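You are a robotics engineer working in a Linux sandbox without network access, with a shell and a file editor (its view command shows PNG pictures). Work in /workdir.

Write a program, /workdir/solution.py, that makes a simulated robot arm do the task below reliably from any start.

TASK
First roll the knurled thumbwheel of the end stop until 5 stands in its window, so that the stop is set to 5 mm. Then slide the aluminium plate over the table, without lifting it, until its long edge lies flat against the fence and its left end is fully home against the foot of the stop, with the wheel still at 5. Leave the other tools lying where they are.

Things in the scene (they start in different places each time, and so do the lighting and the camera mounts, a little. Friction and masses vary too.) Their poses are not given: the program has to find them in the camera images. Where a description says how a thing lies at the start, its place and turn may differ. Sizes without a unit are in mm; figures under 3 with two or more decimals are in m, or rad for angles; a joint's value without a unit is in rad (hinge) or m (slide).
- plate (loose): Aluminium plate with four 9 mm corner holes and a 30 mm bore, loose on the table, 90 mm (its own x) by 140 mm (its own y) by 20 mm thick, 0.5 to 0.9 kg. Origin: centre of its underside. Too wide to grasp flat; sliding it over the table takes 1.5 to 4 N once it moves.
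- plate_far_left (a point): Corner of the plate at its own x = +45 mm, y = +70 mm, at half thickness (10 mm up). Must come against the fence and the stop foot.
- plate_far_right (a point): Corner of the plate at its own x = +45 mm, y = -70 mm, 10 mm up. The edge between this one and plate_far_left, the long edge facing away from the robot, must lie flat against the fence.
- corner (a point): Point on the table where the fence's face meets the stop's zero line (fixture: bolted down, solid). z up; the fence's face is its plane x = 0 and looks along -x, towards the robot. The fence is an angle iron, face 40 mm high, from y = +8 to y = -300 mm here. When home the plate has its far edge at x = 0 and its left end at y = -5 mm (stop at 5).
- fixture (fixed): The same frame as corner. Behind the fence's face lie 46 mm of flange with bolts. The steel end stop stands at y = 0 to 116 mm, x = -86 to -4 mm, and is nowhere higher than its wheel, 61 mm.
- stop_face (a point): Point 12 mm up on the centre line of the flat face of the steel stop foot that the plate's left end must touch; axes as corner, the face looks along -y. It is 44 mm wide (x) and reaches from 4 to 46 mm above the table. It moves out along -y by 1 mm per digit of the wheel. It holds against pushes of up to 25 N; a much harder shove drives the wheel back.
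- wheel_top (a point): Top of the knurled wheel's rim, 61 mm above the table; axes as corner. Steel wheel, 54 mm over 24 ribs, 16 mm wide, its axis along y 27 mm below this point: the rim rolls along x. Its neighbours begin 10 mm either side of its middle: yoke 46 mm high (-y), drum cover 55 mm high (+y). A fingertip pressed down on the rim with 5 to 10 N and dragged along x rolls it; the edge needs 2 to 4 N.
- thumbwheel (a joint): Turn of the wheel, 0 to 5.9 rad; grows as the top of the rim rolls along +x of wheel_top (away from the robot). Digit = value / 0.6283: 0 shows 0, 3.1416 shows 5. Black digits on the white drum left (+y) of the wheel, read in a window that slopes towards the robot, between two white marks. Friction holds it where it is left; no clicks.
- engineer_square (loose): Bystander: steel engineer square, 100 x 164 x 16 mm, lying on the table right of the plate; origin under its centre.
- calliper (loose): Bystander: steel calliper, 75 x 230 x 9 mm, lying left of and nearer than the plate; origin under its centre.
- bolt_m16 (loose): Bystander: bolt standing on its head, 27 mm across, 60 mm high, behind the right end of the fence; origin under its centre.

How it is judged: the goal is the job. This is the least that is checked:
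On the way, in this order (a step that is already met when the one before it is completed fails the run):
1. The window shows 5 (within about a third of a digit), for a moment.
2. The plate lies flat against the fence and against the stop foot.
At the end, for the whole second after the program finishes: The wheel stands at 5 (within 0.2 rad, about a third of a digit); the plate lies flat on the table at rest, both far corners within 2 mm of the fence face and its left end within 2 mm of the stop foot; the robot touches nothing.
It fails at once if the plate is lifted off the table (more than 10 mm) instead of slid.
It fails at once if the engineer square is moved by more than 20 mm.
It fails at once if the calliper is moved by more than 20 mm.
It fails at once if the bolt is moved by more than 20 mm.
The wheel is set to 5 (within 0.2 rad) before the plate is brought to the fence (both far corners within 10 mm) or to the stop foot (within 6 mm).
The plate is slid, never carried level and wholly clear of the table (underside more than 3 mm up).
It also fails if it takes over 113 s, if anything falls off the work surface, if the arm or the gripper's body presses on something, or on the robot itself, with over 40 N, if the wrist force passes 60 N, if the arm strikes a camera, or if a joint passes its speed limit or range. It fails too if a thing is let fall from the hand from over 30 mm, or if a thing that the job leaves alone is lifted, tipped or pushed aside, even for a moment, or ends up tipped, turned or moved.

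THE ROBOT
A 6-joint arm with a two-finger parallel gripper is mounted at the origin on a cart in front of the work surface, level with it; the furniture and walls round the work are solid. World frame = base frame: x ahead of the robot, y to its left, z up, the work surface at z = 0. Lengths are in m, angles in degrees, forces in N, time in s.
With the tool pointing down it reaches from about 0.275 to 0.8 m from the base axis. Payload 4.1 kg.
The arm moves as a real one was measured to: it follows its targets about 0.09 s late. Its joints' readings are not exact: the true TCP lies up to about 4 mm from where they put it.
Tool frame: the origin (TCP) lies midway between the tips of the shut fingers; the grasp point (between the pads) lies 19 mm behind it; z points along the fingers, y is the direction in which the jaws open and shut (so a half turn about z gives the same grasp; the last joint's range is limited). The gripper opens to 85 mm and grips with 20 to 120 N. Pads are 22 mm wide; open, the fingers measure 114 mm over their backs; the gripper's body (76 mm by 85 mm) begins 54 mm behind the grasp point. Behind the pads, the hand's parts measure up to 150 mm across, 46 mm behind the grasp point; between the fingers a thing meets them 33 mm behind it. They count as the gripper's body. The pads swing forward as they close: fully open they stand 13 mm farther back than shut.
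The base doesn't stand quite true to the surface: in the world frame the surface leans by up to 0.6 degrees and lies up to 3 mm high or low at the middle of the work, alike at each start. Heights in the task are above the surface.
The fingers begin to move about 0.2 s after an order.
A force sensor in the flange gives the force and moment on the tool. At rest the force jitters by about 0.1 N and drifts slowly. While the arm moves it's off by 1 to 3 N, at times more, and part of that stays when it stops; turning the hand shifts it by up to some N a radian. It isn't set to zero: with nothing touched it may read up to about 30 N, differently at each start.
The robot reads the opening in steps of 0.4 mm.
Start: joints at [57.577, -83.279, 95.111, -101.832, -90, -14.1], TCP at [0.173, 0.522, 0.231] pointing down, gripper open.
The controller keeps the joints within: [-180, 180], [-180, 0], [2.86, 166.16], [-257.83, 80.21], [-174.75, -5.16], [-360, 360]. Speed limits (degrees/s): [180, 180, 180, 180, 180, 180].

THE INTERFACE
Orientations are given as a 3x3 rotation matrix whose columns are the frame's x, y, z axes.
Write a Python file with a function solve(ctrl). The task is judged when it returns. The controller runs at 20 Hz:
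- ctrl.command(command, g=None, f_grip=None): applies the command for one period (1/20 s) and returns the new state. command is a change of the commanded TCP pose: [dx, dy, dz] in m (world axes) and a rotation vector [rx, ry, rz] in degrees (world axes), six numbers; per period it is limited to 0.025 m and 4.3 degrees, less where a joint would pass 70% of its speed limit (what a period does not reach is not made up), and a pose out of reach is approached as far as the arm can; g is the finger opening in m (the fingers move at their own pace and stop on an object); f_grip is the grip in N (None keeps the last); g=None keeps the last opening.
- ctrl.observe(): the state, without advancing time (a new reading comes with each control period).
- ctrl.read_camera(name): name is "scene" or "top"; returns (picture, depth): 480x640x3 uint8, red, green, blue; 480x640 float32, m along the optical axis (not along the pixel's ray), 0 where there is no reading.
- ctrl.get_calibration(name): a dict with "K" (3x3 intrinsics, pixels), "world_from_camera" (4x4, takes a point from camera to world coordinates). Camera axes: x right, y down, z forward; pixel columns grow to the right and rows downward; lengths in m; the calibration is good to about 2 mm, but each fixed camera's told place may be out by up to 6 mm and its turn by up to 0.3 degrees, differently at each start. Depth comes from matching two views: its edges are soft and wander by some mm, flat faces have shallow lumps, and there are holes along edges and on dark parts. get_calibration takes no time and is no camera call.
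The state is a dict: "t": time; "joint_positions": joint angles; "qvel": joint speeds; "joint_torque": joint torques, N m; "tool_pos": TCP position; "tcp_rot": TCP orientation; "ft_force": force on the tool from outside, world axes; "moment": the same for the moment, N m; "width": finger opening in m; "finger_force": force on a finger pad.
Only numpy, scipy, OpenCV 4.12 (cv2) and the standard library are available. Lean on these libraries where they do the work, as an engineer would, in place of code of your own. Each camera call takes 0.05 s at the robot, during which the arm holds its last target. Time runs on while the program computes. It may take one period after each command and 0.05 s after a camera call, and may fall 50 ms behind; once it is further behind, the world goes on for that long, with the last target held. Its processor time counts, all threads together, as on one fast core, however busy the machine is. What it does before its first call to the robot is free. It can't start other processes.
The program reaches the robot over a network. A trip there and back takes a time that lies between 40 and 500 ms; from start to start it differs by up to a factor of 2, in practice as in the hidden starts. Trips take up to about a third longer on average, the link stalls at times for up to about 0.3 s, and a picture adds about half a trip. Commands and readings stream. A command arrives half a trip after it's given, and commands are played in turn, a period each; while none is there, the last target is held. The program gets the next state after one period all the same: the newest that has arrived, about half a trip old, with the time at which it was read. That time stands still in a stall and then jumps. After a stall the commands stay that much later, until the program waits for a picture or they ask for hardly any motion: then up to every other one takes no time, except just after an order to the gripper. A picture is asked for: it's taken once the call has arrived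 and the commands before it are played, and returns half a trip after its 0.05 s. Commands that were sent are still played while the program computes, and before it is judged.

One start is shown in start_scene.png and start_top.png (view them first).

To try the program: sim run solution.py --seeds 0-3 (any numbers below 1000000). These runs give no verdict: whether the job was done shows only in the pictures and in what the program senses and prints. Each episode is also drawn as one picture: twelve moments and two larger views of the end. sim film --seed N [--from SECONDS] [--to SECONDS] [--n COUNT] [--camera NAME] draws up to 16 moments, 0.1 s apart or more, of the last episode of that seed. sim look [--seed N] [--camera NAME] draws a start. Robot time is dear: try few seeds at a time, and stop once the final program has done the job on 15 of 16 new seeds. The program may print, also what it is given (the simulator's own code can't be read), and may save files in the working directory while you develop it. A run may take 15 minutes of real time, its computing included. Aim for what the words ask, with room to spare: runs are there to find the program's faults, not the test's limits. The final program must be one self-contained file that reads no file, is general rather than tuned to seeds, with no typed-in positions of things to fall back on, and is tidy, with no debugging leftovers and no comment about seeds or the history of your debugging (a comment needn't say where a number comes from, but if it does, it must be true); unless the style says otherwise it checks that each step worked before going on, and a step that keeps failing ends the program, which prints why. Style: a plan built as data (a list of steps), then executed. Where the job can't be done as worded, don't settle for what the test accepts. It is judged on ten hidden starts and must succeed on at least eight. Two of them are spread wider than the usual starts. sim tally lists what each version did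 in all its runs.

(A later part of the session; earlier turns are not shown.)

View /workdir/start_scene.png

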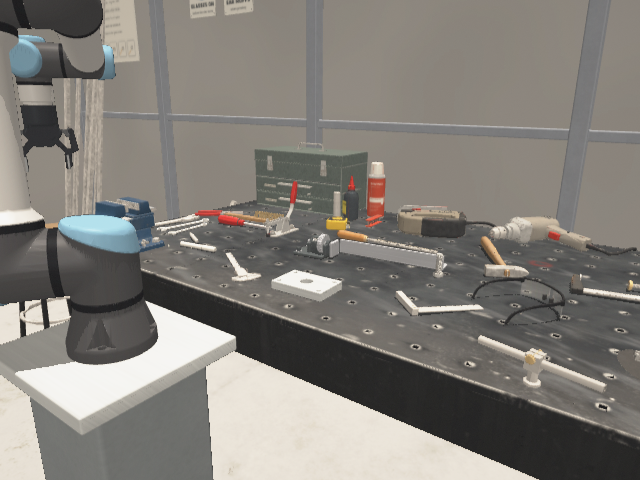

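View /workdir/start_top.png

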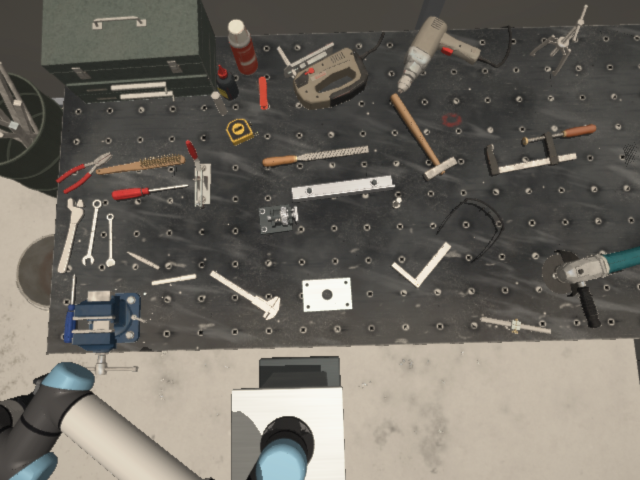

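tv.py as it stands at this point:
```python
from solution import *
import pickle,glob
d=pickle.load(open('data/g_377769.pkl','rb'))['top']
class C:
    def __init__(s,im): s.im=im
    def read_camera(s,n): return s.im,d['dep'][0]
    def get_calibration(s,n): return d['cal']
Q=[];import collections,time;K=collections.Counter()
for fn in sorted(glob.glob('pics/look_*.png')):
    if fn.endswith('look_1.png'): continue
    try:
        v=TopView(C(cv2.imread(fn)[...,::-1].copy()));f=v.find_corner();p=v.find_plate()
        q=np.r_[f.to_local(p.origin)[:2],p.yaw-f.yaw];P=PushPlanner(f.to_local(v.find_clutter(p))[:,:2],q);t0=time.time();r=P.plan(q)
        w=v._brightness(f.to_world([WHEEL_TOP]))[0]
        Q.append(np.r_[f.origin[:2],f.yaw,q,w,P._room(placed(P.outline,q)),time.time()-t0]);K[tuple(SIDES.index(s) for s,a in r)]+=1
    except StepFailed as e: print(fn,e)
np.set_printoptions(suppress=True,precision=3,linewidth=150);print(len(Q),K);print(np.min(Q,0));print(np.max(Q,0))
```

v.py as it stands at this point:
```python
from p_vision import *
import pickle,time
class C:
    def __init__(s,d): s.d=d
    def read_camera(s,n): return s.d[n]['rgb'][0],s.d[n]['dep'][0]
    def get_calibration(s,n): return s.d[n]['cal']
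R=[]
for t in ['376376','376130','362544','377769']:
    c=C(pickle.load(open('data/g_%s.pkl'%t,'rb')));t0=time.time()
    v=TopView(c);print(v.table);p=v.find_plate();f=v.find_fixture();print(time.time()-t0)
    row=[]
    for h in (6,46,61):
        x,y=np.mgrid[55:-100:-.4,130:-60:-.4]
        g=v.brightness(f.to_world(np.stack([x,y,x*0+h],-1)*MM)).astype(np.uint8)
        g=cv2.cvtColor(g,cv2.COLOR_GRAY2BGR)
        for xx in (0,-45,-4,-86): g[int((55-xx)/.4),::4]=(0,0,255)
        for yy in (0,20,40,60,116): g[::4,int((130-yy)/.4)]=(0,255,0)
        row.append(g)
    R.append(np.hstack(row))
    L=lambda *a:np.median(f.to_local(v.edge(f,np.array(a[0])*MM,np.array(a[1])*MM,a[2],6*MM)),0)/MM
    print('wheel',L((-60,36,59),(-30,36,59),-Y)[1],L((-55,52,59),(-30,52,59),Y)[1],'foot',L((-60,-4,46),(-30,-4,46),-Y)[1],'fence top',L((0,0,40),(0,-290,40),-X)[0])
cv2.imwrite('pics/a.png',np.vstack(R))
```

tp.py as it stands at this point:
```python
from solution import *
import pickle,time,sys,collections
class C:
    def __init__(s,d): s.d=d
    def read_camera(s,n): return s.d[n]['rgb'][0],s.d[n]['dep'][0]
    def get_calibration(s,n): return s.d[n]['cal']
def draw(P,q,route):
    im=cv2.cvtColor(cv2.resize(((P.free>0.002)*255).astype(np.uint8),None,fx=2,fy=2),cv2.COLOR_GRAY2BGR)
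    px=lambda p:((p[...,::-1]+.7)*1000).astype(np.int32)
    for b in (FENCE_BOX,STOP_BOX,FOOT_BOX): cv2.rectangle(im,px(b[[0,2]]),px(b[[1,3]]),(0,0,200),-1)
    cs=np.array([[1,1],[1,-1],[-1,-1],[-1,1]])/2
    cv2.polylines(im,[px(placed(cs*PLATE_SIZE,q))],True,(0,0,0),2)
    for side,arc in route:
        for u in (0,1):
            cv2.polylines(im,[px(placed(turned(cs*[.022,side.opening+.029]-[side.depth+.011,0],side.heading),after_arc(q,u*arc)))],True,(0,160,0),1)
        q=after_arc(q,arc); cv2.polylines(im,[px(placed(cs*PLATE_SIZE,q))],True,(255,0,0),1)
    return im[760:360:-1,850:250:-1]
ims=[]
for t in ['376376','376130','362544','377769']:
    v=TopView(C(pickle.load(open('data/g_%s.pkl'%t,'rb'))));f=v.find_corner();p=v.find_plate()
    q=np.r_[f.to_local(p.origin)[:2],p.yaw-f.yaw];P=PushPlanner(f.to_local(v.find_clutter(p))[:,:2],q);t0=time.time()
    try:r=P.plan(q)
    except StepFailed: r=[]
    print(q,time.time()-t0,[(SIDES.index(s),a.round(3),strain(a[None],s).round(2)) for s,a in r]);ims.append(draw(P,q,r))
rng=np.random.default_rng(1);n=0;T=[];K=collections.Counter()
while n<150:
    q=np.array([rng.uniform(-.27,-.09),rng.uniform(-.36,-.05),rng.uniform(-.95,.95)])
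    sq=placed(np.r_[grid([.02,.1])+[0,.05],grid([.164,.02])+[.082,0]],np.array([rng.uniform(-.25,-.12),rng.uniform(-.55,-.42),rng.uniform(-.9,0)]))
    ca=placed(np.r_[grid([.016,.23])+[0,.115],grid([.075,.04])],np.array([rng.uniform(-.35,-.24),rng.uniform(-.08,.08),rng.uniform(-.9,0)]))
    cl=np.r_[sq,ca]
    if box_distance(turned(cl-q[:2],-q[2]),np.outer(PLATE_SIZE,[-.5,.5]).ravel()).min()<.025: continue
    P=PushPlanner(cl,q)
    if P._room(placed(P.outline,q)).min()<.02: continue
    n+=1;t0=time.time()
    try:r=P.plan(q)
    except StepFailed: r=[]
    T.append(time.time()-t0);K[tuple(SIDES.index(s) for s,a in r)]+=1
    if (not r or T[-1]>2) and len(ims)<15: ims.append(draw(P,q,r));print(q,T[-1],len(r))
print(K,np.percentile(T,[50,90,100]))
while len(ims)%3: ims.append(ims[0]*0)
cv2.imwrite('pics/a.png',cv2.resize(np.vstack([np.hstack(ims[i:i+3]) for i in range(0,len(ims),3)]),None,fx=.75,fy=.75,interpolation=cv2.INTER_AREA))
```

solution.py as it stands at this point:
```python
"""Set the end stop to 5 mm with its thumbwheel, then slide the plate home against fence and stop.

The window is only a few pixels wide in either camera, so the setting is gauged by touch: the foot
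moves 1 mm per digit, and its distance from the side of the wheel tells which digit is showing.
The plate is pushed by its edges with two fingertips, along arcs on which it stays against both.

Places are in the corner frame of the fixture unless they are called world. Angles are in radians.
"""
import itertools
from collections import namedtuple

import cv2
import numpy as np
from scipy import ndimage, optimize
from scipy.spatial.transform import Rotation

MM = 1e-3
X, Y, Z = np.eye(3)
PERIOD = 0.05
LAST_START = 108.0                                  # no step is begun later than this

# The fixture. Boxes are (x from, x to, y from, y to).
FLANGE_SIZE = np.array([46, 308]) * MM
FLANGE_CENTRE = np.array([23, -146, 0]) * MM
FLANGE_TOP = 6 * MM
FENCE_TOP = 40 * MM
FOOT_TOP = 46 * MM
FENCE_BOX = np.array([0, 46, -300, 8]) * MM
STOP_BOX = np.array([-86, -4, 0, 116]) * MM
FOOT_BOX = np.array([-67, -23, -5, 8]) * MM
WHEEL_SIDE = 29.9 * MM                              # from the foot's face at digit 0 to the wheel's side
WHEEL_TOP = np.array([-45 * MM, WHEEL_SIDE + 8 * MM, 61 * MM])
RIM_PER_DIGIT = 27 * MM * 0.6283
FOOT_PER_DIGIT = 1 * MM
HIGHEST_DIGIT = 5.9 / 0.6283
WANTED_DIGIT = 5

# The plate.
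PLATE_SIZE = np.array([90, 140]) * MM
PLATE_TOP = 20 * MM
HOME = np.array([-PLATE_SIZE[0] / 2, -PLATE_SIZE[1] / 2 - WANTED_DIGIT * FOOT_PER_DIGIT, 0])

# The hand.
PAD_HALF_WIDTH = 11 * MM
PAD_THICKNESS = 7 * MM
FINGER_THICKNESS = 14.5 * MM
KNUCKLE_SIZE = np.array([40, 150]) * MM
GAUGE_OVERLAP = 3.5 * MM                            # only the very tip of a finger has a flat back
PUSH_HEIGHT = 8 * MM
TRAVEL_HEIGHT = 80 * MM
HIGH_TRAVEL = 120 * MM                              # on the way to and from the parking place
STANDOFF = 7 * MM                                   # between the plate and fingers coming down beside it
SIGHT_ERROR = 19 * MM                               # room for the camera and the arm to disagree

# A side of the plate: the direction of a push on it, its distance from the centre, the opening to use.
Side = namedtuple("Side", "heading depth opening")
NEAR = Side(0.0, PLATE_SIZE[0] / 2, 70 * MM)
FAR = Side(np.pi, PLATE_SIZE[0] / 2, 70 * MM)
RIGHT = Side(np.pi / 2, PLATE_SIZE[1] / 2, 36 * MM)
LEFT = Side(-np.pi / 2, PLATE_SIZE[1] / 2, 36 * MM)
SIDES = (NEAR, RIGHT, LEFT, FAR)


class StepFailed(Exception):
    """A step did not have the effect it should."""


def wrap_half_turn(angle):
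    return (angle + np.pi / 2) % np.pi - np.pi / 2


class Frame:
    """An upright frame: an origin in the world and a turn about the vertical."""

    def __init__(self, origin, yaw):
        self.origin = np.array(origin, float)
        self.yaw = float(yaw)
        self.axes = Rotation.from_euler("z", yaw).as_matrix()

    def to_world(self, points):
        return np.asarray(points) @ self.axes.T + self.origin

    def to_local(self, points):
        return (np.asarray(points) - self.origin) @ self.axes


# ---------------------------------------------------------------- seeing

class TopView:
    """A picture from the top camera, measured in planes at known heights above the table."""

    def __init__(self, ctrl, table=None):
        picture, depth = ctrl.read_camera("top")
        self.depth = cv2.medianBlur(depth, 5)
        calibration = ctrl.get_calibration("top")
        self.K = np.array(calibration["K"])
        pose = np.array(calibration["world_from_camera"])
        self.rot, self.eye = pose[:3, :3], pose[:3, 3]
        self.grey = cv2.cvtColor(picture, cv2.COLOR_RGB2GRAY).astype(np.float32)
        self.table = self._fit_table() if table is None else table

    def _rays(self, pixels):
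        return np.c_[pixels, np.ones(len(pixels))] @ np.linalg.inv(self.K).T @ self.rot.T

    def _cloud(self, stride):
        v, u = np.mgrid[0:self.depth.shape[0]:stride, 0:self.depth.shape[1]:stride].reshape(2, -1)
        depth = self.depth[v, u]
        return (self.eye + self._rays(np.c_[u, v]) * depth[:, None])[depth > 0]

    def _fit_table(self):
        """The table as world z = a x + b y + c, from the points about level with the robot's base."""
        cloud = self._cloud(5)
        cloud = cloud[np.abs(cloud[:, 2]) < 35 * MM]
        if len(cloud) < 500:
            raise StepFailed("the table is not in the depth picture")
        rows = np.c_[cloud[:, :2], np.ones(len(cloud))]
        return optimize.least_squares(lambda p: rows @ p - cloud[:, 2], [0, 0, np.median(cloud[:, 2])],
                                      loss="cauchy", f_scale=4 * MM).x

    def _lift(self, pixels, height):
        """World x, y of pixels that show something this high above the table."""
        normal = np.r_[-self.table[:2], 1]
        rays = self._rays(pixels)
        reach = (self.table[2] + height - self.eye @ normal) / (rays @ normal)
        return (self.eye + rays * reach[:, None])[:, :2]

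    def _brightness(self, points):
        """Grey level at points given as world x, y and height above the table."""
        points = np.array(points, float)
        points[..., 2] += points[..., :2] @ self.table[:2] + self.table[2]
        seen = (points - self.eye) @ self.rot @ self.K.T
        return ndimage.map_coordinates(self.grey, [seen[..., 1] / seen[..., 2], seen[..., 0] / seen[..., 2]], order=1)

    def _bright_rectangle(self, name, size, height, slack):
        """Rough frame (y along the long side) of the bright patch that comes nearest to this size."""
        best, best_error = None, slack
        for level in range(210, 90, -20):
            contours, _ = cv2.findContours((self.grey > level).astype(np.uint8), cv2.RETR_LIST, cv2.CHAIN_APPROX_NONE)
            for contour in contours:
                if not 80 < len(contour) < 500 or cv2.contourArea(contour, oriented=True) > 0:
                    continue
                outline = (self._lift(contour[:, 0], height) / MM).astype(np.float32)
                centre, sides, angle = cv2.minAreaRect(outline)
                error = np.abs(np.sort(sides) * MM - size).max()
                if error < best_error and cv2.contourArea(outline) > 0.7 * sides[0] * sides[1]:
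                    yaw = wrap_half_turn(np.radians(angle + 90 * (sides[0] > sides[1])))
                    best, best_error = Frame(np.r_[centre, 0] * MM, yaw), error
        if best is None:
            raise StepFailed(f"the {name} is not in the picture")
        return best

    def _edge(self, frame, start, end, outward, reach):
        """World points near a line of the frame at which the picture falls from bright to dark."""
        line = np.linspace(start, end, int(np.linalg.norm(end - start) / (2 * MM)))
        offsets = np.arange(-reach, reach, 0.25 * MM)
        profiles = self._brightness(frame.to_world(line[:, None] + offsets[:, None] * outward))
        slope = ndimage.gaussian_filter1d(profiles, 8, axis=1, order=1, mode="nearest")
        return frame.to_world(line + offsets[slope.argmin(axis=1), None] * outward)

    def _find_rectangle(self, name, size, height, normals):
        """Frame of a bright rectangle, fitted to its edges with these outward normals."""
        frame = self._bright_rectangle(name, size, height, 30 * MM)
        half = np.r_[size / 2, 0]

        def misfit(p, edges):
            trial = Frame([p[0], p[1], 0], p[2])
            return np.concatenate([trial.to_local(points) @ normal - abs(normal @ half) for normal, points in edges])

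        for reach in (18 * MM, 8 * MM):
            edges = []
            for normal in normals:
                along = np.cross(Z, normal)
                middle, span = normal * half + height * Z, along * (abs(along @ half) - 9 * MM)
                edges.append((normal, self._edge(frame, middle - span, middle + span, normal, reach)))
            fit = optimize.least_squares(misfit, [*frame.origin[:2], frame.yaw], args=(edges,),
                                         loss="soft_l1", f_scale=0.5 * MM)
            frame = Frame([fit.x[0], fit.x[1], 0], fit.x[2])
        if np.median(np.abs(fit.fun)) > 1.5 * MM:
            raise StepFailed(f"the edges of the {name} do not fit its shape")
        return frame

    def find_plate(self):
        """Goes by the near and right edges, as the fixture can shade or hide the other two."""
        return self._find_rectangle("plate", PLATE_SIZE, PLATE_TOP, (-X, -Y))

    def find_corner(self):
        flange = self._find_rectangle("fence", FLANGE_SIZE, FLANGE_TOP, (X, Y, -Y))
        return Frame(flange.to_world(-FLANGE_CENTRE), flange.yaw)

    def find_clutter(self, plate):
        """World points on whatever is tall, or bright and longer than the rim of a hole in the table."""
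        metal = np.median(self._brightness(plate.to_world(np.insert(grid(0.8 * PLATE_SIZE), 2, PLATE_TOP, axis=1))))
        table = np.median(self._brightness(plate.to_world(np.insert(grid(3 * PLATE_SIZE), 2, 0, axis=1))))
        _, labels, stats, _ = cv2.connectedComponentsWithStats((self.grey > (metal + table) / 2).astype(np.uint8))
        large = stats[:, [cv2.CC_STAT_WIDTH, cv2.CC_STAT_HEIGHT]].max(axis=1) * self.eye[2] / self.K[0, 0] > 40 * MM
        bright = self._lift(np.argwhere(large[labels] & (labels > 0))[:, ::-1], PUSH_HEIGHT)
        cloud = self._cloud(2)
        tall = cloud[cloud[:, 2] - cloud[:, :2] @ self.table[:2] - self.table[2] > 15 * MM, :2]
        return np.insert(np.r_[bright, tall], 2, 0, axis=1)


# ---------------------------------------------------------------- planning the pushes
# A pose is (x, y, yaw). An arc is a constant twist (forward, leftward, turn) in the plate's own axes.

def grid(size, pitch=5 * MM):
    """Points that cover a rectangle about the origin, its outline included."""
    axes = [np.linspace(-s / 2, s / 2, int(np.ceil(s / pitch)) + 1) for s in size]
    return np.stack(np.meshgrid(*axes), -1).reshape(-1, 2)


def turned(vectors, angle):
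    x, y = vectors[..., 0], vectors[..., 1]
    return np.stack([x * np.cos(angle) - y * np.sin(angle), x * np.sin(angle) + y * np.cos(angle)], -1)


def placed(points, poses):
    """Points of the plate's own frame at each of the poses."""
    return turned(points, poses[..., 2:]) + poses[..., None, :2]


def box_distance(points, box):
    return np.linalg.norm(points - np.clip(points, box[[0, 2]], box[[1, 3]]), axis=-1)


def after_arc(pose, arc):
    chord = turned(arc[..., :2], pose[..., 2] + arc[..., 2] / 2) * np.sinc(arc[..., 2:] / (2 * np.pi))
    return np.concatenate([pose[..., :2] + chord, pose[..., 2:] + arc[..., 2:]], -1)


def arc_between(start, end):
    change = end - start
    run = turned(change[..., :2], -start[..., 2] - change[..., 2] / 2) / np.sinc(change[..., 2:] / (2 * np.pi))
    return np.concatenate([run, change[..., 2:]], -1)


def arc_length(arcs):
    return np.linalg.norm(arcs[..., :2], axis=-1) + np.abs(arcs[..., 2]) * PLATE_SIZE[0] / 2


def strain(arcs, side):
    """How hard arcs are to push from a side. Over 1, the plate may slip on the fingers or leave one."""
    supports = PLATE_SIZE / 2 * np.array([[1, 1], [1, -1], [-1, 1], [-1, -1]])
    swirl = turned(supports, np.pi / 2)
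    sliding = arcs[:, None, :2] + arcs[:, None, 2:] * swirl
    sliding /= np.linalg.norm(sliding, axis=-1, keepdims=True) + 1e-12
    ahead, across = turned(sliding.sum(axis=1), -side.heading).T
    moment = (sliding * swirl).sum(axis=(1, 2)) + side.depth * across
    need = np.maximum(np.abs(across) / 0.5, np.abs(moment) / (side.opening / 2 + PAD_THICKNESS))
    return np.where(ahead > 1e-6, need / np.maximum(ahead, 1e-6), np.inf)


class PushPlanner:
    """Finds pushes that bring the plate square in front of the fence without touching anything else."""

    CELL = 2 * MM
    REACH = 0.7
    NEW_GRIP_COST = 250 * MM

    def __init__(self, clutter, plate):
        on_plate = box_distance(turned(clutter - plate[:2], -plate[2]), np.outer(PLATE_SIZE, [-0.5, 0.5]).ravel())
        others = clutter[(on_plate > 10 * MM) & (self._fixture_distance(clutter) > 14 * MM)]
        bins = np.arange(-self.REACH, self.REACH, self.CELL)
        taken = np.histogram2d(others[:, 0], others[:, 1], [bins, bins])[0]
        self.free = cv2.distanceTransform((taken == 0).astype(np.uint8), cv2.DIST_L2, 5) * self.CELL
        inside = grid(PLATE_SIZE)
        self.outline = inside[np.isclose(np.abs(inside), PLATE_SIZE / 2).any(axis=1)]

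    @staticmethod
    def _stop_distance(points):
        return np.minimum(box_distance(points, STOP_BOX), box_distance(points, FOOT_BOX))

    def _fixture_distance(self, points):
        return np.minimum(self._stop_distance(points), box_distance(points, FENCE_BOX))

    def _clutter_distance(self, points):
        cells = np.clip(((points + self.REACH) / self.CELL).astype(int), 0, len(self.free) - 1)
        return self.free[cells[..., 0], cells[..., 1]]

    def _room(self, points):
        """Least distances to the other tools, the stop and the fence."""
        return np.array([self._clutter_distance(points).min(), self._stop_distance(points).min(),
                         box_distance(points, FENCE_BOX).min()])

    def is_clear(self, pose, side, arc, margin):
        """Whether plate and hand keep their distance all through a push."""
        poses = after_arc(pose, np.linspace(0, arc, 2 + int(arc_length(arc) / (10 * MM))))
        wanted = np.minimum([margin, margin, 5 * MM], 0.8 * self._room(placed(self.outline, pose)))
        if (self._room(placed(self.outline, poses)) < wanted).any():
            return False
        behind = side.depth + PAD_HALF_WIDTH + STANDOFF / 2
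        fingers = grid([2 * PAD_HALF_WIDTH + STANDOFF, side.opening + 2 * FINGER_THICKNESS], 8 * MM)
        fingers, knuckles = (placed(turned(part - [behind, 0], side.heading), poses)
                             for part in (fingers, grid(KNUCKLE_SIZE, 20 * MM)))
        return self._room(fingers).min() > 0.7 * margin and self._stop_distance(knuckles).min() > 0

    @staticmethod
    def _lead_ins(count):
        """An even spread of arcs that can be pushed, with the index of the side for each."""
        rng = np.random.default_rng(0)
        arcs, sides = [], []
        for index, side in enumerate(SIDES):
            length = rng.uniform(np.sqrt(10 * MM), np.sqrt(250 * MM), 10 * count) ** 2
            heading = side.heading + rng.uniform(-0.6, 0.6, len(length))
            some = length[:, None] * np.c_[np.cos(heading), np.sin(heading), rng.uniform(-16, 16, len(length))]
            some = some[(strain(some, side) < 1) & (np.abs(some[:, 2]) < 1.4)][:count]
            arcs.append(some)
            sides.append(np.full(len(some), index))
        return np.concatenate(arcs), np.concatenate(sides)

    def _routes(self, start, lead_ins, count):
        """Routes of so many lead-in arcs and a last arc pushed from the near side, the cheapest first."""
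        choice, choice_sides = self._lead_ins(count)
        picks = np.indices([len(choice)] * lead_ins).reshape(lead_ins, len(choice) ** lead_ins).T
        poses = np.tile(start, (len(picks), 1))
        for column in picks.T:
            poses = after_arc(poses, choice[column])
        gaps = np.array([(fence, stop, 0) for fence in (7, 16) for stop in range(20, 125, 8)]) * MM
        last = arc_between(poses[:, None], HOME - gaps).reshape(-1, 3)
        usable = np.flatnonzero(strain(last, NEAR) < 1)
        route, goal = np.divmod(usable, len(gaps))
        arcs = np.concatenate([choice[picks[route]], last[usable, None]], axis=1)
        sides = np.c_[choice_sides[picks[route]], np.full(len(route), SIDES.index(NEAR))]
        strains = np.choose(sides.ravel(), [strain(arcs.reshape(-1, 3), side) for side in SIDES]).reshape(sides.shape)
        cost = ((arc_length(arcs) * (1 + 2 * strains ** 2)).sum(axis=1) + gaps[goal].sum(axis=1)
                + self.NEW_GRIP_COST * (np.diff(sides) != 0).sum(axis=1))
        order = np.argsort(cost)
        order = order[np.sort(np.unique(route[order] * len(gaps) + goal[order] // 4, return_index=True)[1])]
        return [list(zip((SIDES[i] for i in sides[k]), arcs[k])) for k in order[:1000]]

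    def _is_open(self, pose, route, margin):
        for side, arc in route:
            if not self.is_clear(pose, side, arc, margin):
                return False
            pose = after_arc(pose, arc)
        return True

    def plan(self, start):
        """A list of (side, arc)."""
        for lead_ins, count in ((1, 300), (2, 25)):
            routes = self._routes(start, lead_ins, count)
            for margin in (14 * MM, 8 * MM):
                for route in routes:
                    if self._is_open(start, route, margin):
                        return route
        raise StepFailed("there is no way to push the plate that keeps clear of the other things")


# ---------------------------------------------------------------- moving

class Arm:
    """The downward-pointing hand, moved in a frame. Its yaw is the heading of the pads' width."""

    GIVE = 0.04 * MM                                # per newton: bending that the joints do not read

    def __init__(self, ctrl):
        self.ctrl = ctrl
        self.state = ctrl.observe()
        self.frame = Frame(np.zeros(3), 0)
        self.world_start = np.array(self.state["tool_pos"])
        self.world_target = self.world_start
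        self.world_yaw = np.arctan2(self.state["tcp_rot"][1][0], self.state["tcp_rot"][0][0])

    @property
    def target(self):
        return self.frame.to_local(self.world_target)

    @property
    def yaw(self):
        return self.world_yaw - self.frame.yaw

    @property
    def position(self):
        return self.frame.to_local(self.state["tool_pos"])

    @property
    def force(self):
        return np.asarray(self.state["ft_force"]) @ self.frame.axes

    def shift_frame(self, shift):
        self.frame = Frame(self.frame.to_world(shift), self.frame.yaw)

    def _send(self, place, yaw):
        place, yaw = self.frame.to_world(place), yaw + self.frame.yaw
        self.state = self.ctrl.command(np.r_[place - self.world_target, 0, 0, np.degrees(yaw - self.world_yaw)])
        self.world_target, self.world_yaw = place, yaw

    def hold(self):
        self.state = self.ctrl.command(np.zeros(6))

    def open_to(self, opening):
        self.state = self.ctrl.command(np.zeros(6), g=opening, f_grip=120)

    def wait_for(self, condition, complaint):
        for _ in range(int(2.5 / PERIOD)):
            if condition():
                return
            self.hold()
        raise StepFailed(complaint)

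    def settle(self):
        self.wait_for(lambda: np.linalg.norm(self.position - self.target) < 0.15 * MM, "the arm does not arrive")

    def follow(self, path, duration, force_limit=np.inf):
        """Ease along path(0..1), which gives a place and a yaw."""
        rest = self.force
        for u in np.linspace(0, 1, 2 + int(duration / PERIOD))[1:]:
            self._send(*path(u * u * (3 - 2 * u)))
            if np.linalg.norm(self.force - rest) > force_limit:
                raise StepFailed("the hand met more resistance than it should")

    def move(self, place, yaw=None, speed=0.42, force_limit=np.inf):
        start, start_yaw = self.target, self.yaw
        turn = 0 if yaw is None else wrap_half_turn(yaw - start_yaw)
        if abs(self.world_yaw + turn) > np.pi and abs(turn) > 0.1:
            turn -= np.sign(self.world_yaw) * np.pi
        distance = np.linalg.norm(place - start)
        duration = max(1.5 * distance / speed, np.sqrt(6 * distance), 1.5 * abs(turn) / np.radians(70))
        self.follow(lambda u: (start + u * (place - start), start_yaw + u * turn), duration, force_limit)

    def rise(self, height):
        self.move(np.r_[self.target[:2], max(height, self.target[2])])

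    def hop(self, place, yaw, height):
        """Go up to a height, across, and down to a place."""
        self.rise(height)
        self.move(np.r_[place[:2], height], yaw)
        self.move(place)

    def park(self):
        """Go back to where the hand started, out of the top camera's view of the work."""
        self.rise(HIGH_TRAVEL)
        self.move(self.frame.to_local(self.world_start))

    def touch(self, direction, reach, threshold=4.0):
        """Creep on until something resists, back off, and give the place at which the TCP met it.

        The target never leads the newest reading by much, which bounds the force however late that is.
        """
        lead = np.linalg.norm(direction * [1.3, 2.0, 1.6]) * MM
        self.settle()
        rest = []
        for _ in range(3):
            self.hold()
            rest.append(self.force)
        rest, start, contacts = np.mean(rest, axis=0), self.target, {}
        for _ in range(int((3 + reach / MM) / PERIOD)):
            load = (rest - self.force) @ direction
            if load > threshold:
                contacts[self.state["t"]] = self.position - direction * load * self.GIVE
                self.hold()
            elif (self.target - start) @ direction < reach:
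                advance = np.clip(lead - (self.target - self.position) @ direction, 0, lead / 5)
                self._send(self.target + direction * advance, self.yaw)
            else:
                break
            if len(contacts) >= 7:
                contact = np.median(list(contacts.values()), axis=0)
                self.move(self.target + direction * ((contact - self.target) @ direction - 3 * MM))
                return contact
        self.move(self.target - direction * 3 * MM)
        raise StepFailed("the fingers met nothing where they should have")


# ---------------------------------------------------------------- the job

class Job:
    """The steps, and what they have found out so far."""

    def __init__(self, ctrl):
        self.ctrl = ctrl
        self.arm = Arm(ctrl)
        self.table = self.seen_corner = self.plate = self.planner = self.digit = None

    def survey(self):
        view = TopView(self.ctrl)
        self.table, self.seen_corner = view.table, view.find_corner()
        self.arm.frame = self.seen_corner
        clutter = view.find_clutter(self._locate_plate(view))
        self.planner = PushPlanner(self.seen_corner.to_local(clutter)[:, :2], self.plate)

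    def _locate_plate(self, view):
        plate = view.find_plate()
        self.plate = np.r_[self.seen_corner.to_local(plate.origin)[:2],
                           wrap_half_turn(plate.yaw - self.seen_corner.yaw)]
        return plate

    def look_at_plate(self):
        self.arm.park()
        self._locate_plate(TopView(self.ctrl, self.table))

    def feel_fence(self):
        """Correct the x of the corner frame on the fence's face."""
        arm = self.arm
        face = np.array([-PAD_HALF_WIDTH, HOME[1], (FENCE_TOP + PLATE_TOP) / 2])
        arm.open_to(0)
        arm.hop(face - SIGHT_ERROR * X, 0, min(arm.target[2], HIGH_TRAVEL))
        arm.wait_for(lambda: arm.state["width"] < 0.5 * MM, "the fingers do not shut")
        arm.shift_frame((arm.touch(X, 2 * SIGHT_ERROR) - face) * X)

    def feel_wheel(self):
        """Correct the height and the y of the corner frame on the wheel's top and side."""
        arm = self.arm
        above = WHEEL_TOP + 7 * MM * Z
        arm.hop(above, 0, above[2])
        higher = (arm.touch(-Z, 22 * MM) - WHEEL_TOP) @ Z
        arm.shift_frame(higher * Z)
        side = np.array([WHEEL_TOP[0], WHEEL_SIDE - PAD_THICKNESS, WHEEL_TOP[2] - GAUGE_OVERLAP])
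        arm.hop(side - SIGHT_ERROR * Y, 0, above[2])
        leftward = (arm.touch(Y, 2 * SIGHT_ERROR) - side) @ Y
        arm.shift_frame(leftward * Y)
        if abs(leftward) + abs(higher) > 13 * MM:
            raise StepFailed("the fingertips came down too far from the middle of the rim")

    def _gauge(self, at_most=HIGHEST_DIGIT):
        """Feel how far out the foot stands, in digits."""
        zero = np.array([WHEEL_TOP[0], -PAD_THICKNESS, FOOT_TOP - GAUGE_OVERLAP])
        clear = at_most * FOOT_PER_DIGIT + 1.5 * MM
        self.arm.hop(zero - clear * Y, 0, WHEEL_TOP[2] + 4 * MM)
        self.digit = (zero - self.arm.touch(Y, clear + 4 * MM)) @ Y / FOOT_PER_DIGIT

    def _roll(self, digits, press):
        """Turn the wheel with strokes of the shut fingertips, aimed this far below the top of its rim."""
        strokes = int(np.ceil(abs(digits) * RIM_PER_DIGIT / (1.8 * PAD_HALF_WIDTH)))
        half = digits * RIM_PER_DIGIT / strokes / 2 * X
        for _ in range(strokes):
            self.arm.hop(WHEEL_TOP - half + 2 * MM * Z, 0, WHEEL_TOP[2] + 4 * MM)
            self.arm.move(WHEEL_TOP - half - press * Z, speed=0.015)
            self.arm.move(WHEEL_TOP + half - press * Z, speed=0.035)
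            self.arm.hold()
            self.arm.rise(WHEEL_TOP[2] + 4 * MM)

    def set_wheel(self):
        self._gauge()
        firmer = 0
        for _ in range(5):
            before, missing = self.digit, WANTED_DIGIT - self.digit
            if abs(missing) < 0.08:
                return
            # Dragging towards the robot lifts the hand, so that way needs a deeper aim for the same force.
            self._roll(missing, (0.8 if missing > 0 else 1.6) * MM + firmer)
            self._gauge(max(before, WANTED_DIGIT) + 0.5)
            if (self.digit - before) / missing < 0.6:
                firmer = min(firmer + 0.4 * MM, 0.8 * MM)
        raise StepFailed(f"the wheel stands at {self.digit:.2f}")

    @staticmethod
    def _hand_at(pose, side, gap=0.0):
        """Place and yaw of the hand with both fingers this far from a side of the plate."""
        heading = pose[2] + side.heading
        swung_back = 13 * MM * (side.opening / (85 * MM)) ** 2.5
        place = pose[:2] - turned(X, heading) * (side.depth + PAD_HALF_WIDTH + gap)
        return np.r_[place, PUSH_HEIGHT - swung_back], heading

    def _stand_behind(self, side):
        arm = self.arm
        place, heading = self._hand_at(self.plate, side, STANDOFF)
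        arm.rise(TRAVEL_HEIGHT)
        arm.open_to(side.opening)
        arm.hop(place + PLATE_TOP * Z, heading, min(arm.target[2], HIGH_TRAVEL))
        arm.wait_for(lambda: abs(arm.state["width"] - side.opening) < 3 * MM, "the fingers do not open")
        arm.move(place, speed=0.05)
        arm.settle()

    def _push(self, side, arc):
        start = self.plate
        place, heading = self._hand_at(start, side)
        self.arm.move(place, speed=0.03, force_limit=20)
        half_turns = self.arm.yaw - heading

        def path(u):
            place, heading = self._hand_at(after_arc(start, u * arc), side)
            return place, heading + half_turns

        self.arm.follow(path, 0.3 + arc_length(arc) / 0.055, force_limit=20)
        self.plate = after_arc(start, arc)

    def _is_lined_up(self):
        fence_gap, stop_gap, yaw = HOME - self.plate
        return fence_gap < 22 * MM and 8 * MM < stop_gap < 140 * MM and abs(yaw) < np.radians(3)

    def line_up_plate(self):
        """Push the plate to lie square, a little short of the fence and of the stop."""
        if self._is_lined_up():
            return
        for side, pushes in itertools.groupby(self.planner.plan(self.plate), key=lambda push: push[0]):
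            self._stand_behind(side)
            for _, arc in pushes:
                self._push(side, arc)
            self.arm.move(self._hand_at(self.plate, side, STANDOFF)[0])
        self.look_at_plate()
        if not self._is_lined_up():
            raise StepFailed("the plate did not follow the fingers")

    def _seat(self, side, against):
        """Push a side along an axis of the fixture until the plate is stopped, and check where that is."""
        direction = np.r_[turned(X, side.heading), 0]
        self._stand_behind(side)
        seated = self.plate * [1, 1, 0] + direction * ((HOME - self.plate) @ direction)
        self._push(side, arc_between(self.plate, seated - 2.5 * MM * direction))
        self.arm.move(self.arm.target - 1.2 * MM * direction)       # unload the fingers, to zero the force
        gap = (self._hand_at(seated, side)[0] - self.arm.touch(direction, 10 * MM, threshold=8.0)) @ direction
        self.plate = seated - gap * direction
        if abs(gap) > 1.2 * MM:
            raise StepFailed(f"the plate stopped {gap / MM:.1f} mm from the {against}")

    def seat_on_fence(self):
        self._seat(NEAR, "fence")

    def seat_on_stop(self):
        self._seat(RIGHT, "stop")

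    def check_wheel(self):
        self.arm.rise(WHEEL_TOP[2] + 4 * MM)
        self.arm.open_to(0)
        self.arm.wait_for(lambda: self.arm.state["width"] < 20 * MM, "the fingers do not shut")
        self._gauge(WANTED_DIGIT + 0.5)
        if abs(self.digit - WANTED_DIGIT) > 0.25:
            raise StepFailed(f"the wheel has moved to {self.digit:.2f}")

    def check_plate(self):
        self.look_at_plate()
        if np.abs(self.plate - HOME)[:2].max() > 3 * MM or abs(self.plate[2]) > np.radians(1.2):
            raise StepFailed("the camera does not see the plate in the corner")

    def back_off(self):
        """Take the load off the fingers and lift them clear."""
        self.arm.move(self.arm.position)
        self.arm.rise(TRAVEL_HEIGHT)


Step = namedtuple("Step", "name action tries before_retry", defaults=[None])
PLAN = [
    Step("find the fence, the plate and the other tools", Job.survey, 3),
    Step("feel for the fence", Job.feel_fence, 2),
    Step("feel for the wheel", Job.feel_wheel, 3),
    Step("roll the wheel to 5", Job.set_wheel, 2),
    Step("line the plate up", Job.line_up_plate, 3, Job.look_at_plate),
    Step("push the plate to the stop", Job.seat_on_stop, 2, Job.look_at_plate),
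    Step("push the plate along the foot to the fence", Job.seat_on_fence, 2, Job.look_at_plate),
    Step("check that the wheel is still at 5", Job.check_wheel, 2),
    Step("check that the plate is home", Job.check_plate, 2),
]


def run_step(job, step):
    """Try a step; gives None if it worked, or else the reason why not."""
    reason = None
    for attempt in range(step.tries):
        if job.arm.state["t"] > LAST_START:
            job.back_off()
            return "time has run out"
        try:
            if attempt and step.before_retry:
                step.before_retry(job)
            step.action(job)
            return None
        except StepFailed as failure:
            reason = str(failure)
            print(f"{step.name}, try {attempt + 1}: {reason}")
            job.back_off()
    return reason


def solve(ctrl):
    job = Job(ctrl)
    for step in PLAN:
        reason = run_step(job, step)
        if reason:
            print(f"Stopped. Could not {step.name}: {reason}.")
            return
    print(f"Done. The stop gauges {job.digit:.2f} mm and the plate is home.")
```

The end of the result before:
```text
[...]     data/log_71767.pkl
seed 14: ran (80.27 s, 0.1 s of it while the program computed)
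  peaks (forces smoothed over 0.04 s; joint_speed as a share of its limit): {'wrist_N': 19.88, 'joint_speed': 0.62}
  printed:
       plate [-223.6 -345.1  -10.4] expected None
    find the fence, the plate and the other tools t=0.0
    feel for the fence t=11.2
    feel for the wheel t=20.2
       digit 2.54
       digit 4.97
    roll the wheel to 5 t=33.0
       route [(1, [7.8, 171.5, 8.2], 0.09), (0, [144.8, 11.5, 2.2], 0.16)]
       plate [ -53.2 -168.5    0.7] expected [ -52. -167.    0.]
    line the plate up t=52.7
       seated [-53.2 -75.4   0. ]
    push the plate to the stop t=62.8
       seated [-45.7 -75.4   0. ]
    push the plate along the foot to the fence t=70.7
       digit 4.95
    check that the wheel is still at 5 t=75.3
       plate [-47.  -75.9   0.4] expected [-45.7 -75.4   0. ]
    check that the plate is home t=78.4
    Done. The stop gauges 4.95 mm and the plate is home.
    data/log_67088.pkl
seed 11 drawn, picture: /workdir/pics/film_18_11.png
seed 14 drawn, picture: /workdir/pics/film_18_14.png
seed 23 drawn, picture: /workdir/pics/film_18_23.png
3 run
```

```bash
cd /workdir; python3 - <<'E'
s=open('tv.py').read()
s=s.replace("class C:","""T=d['cal']['world_from_camera'];vv,uu=np.mgrid[:480,:640]
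flat=(-T[2,3]/(np.stack([uu,vv,uu*0+1],-1)@np.linalg.inv(d['cal']['K']).T@T[2,:3])).astype(np.float32)
class C:""").replace("d['dep'][0]","flat").replace(";K[tuple",";N.append(int(fn[10:-4])+1);K[tuple").replace("Q=[];","Q=[];N=[];")
s+="print('argmin',np.array(N)[np.argmin(Q,0)]);print('argmax',np.array(N)[np.argmax(Q,0)])\n"
open('tv.py','w').write(s)
E
python3 tv.py
```

```text
100 Counter({(0, 0): 65, (1, 0): 27, (2, 0): 4, (3, 0): 3, (3, 3, 0): 1})
[  0.529  -0.109  -0.174  -0.286  -0.491  -0.875 141.832   0.01    0.017   0.029   0.026]
[  0.723   0.202   0.155   0.024  -0.036   0.58  237.931   0.18    0.419   0.216   0.87 ]
argmin [ 59  83  79  32 103  37  88  43  65  77  89]
argmax [ 23  78  47  58 101   7  52  41 103  32  33]
```

```bash
cd /workdir; cat >> tv.py <<'E'
ims=[]
for n in (58,103,43,65,37,101,32,41,88):
    im=cv2.imread('pics/look_%d.png'%(n-1));v=TopView(C(im[...,::-1].copy()));f=v.find_corner();p=v.find_plate();print(n,Q[N.index(n)])
    cs=np.array([[1,1,0],[1,-1,0],[-1,-1,0],[-1,1,0]])/2
    for P in (p.to_world(cs*[.09,.14,0]+[0,0,.02]),f.to_world(cs*[.046,.308,0]+FLANGE_CENTRE)):
        s=(P-v.eye)@v.rot@v.K.T;cv2.polylines(im,[(s[:,:2]/s[:,2:]).round().astype(np.int32)],True,(0,0,255))
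    im=cv2.resize(im[90:370,140:520],None,fx=1.3,fy=1.3);cv2.putText(im,str(n),(5,20),0,.7,(0,255,255));ims.append(im)
cv2.imwrite('pics/a.png',np.vstack([np.hstack(ims[i:i+3]) for i in (0,3,6)]))
E
python3 tv.py | tail -9
```

View /workdir/pics/a.png

```text
58 [  0.625   0.187  -0.111   0.024  -0.431  -0.234 167.835   0.052   0.348   0.053   0.393]
103 [  0.624   0.17   -0.114  -0.188  -0.491   0.145 237.339   0.03    0.419   0.192   0.029]
43 [  0.575  -0.014   0.109  -0.2    -0.237  -0.289 209.908   0.01    0.19    0.137   0.076]
65 [  0.676  -0.028  -0.087  -0.171  -0.053  -0.455 200.487   0.077   0.017   0.1     0.064]
37 [  0.595   0.035   0.03   -0.24   -0.222  -0.875 202.7     0.038   0.192   0.157   0.076]
101 [  0.638   0.052  -0.009  -0.156  -0.036   0.387 226.965   0.032   0.034   0.088   0.046]
32 [  0.664   0.09    0.119  -0.286  -0.256  -0.425 205.009   0.049   0.247   0.216   0.1  ]
41 [  0.665   0.055   0.08   -0.099  -0.115  -0.065 225.165   0.18    0.042   0.05    0.083]
88 [  0.543   0.084   0.027  -0.114  -0.368  -0.305 141.832   0.039   0.291   0.052   0.033]
```

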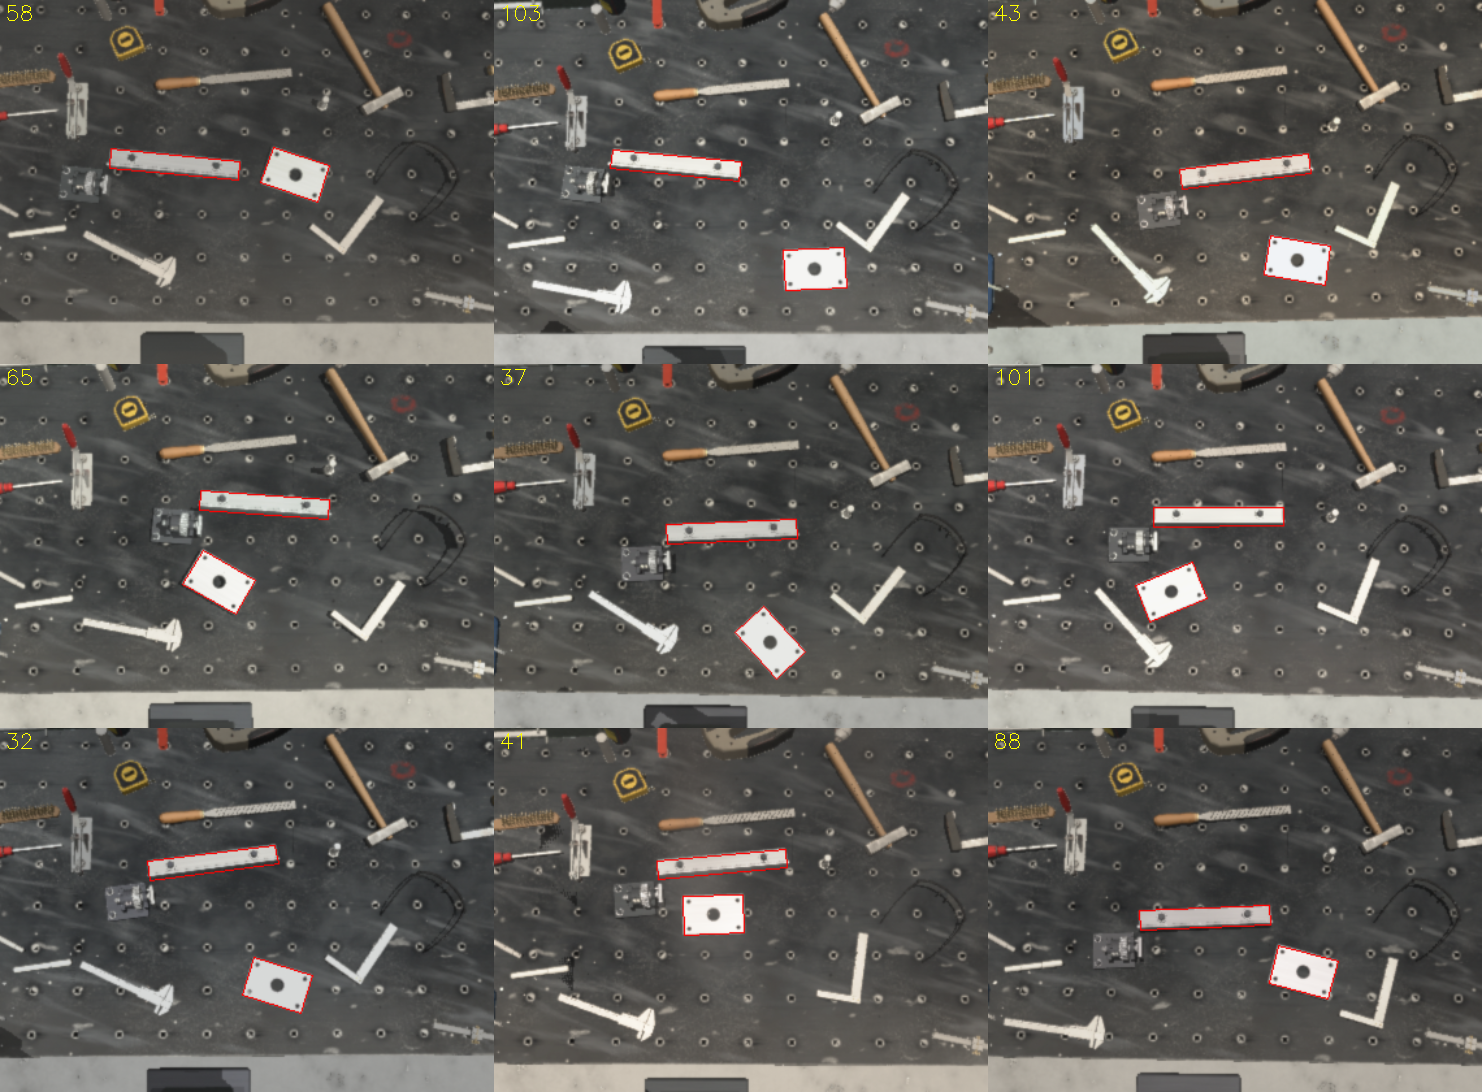

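```bash
cd /workdir; python3 - <<'E'
s=open('solution.py').read()
def R(a,b):
    global s
    assert s.count(a)==1,a
    s=s.replace(a,b)
def B(a,b,new):
    global s
    i=s.index(a);j=s.index(b,i);s=s[:i]+new+s[j:]
B("    def _cloud","        if len(cloud) < 500",'''    def _pixels(self):
        return np.indices(self.depth.shape)[::-1].reshape(2, -1).T

    def _cloud(self, pixels):
        """World points that the pixels show; NaN where there is no depth."""
        depth = self.depth[pixels[:, 1], pixels[:, 0]]
        return self.eye + self._rays(pixels) * np.where(depth > 0, depth, np.nan)[:, None]

    def _fit_table(self):
        """The table as world z = a x + b y + c, from the points about level with the robot's base."""
        cloud = self._cloud(self._pixels()[::23])
        cloud = cloud[np.abs(cloud[:, 2]) < 35 * MM]
''')
B("    def find_clutter","# ---------------------------------------------------------------- planning",'''    def find_clutter(self, corner, plate):
        """Places (x, y) to keep away from: things other than plate and fixture, and the drop round the table."""
        pixels, shape = self._pixels(), self.grey.shape
        places = np.insert(self._lift(pixels, PUSH_HEIGHT), 2, 0, axis=1)
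        from_plate = box_distance(plate.to_local(places)[:, :2], PLATE_BOX).reshape(shape)
        places = corner.to_local(places)[:, :2]
        elsewhere = (from_plate > 10 * MM) & (fixture_distance(places).reshape(shape) > 14 * MM)
        cloud = self._cloud(pixels)
        height = (cloud[:, 2] - cloud[:, :2] @ self.table[:2] - self.table[2]).reshape(shape)
        metal, table = np.median(self.grey[from_plate == 0]), np.median(self.grey[np.abs(height) < 5 * MM])
        bright = self.grey > (metal + table) / 2
        closed = cv2.morphologyEx(np.minimum(self.grey, table), cv2.MORPH_CLOSE, np.ones((5, 5), np.uint8))
        dark_line = (self.grey < 0.72 * closed) & (from_plate > 25 * MM)        # nearer, it is the plate's shadow
        found = (height > 15 * MM) & elsewhere
        for mask, least in ((bright, 40 * MM), (dark_line, 60 * MM), (height < -25 * MM, 80 * MM)):
            _, labels, stats, _ = cv2.connectedComponentsWithStats((mask & elsewhere).astype(np.uint8))
            extent = stats[:, [cv2.CC_STAT_WIDTH, cv2.CC_STAT_HEIGHT]].max(axis=1) * self.eye[2] / self.K[0, 0]
            found |= (labels > 0) & (extent > least)[labels]                    # smaller, it is a hole in the table
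        return places[found.ravel()]


''')
R("dark_line = (self.grey < 0.72 * closed) & (from_plate > 25 * MM)        # nearer, it is the plate's shadow",
  "unshaded = (from_plate > 25 * MM) & (from_fixture > 50 * MM)\n        dark_line = (self.grey < 0.72 * closed) & unshaded")
R("        elsewhere = (from_plate > 10 * MM) & (fixture_distance(places).reshape(shape) > 14 * MM)","        from_fixture = np.minimum(stop_distance(places), box_distance(places, FENCE_BOX)).reshape(shape)\n        elsewhere = (from_plate > 10 * MM) & (from_fixture > 14 * MM)")
R("PLATE_TOP = 20 * MM\n","PLATE_BOX = np.outer(PLATE_SIZE, [-0.5, 0.5]).ravel()\nPLATE_TOP = 20 * MM\n")
R("def after_arc","def stop_distance(points):\n    return np.minimum(box_distance(points, STOP_BOX), box_distance(points, FOOT_BOX))\n\n\ndef after_arc")
B("    def __init__(self, clutter, plate)","    def _clutter_distance",'''    def __init__(self, clutter):
        bins = np.arange(-self.REACH, self.REACH, self.CELL)
        taken = np.histogram2d(clutter[:, 0], clutter[:, 1], [bins, bins])[0]
        self.free = cv2.distanceTransform((taken == 0).astype(np.uint8), cv2.DIST_L2, 5) * self.CELL
        inside = grid(PLATE_SIZE)
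        self.outline = inside[np.isclose(np.abs(inside), PLATE_SIZE / 2).any(axis=1)]
        # A route ends with these gaps to fence and stop, and with room for the fingers at the right end.
        gaps = np.array([(fence, stop, 0) for fence in (7, 16) for stop in range(20, 125, 8)]) * MM
        self.gaps = gaps[self._clutter_distance(placed(self._fingers(RIGHT), HOME - gaps)).min(axis=1) > 12 * MM]

    @staticmethod
    def _behind(side, points):
        """Points about the hand, in the frame of a plate that it is about to push."""
        return turned(points - [side.depth + PAD_HALF_WIDTH + STANDOFF / 2, 0], side.heading)

    def _fingers(self, side):
        return self._behind(side, grid([2 * PAD_HALF_WIDTH + STANDOFF, side.opening + 2 * FINGER_THICKNESS], 8 * MM))

''')
s=s.replace("self._stop_distance","stop_distance")
B("        behind = side.depth","        return self._room(fingers)",'''        fingers = placed(self._fingers(side), poses)
        knuckles = placed(self._behind(side, grid(KNUCKLE_SIZE, 20 * MM)), poses)
''')
R("""        gaps = np.array([(fence, stop, 0) for fence in (7, 16) for stop in range(20, 125, 8)]) * MM
        last""","""        gaps = self.gaps
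        last""")
B("        return [list(zip((SIDES","        raise StepFailed(\"there is no way",'''        return sides[order], arcs[order]

    def _first_clear(self, start, routes, margin):
        """The first of the routes that is clear, or None if a limited search meets none."""
        verdicts = {}
        for sides, arcs in zip(*routes):
            for count in range(1, len(arcs) + 1):
                key = arcs[:count].tobytes()
                if key not in verdicts:
                    pose = functools.reduce(after_arc, arcs[:count - 1], start)
                    verdicts[key] = self._is_clear(pose, SIDES[sides[count - 1]], arcs[count - 1], margin)
                if not verdicts[key]:
                    break
            else:
                return [(SIDES[index], arc) for index, arc in zip(sides, arcs)]
            if len(verdicts) > 1500:
                break
        return None

    def plan(self, start):
        """A list of (side, arc)."""
        for lead_ins, count in ((1, 300), (2, 40)):
            routes = self._routes(start, lead_ins, count)
            for margin in (14 * MM, 8 * MM):
                route = self._first_clear(start, routes, margin)
                if route:
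                    return route
''')
R("def is_clear","def _is_clear");R("import itertools","import functools\nimport itertools")
R("REACH = 0.7","REACH = 0.8")
B("        clutter = view.find_clutter","\n    def _locate_plate","        self.planner = PushPlanner(view.find_clutter(self.seen_corner, self._locate_plate(view)))\n")
open('solution.py','w').write(s)
for f in ('tv.py','tp.py'):
    t=open(f).read().replace("PushPlanner(f.to_local(v.find_clutter(p))[:,:2],q)","PushPlanner(v.find_clutter(f,p))").replace("PushPlanner(cl,q)","PushPlanner(cl)").replace("+.7)*1000","+.8)*1000").replace("im[760:360:-1,850:250:-1]","im[960:360:-1,1000:50:-1]").replace("fx=.75,fy=.75","fx=.5,fy=.5").replace("rng.uniform(-.27,-.09),rng.uniform(-.36,-.05),rng.uniform(-.95,.95)","rng.uniform(-.3,.04),rng.uniform(-.5,.03),rng.uniform(-1.1,1.1)").replace("rng.uniform(-.55,-.42)","rng.uniform(-.6,-.42)").replace("    cl=np.r_[sq,ca]","    cl=np.r_[sq,ca]\n    if sq[:,1].mean()>q[1]-.08 or ca[:,1].mean()<q[1]+.05: continue")
    open(f,'w').write(t.split("ims=[]\nfor n in (58")[0])
E
python3 tv.py;  OMP_NUM_THREADS=1 python3 tp.py
```

View /workdir/pics/a.png

```text
pics/look_57.png there is no way to push the plate that keeps clear of the other things
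99 Counter({(0, 0): 65, (1, 0): 27, (2, 0): 4, (3, 0): 3})
[  0.529  -0.109  -0.174  -0.286  -0.491  -0.875 141.833   0.03    0.017   0.029   0.025]
[  0.723   0.202   0.155  -0.044  -0.036   0.58  237.931   0.18    0.419   0.216   1.054]
argmin [ 59  83  79  32 103  37  88 103  65  77  88]
argmax [ 23  78  47  89 101   7  52  41 103  32  61]
[-0.1834105  -0.07566163  0.89441367] 0.08218216896057129 [(2, array([ 0.017, -0.069, -0.384]), array([0.52])), (0, array([ 0.078,  0.003, -0.511]), array([0.44]))]
[-0.14277191 -0.22654597 -0.32460852] 0.06339478492736816 [(0, array([0.057, 0.02 , 0.37 ]), array([0.84])), (0, array([ 0.033,  0.015, -0.046]), array([0.93]))]
[-0.10423577 -0.14590284 -0.36867879] 0.06085491180419922 [(0, array([ 0.012, -0.002,  0.1  ]), array([0.52])), (0, array([ 0.042, -0.001,  0.268]), array([0.42]))]
[-0.21035785 -0.09707422 -0.48060153] 0.10348916053771973 [(0, array([ 0.073, -0.005,  0.358]), array([0.22])), (0, array([0.082, 0.002, 0.122]), array([0.1]))]
[ 0.02156612 -0.43677971 -0.99069729] 0.8292844295501709 0
Counter({(0, 0): 87, (1, 0): 43, (3, 0): 12, (2, 0): 3, (3, 3, 0): 3, (3, 1, 0): 1, (): 1}) [0.06159198 0.11166275 0.82928443]
```

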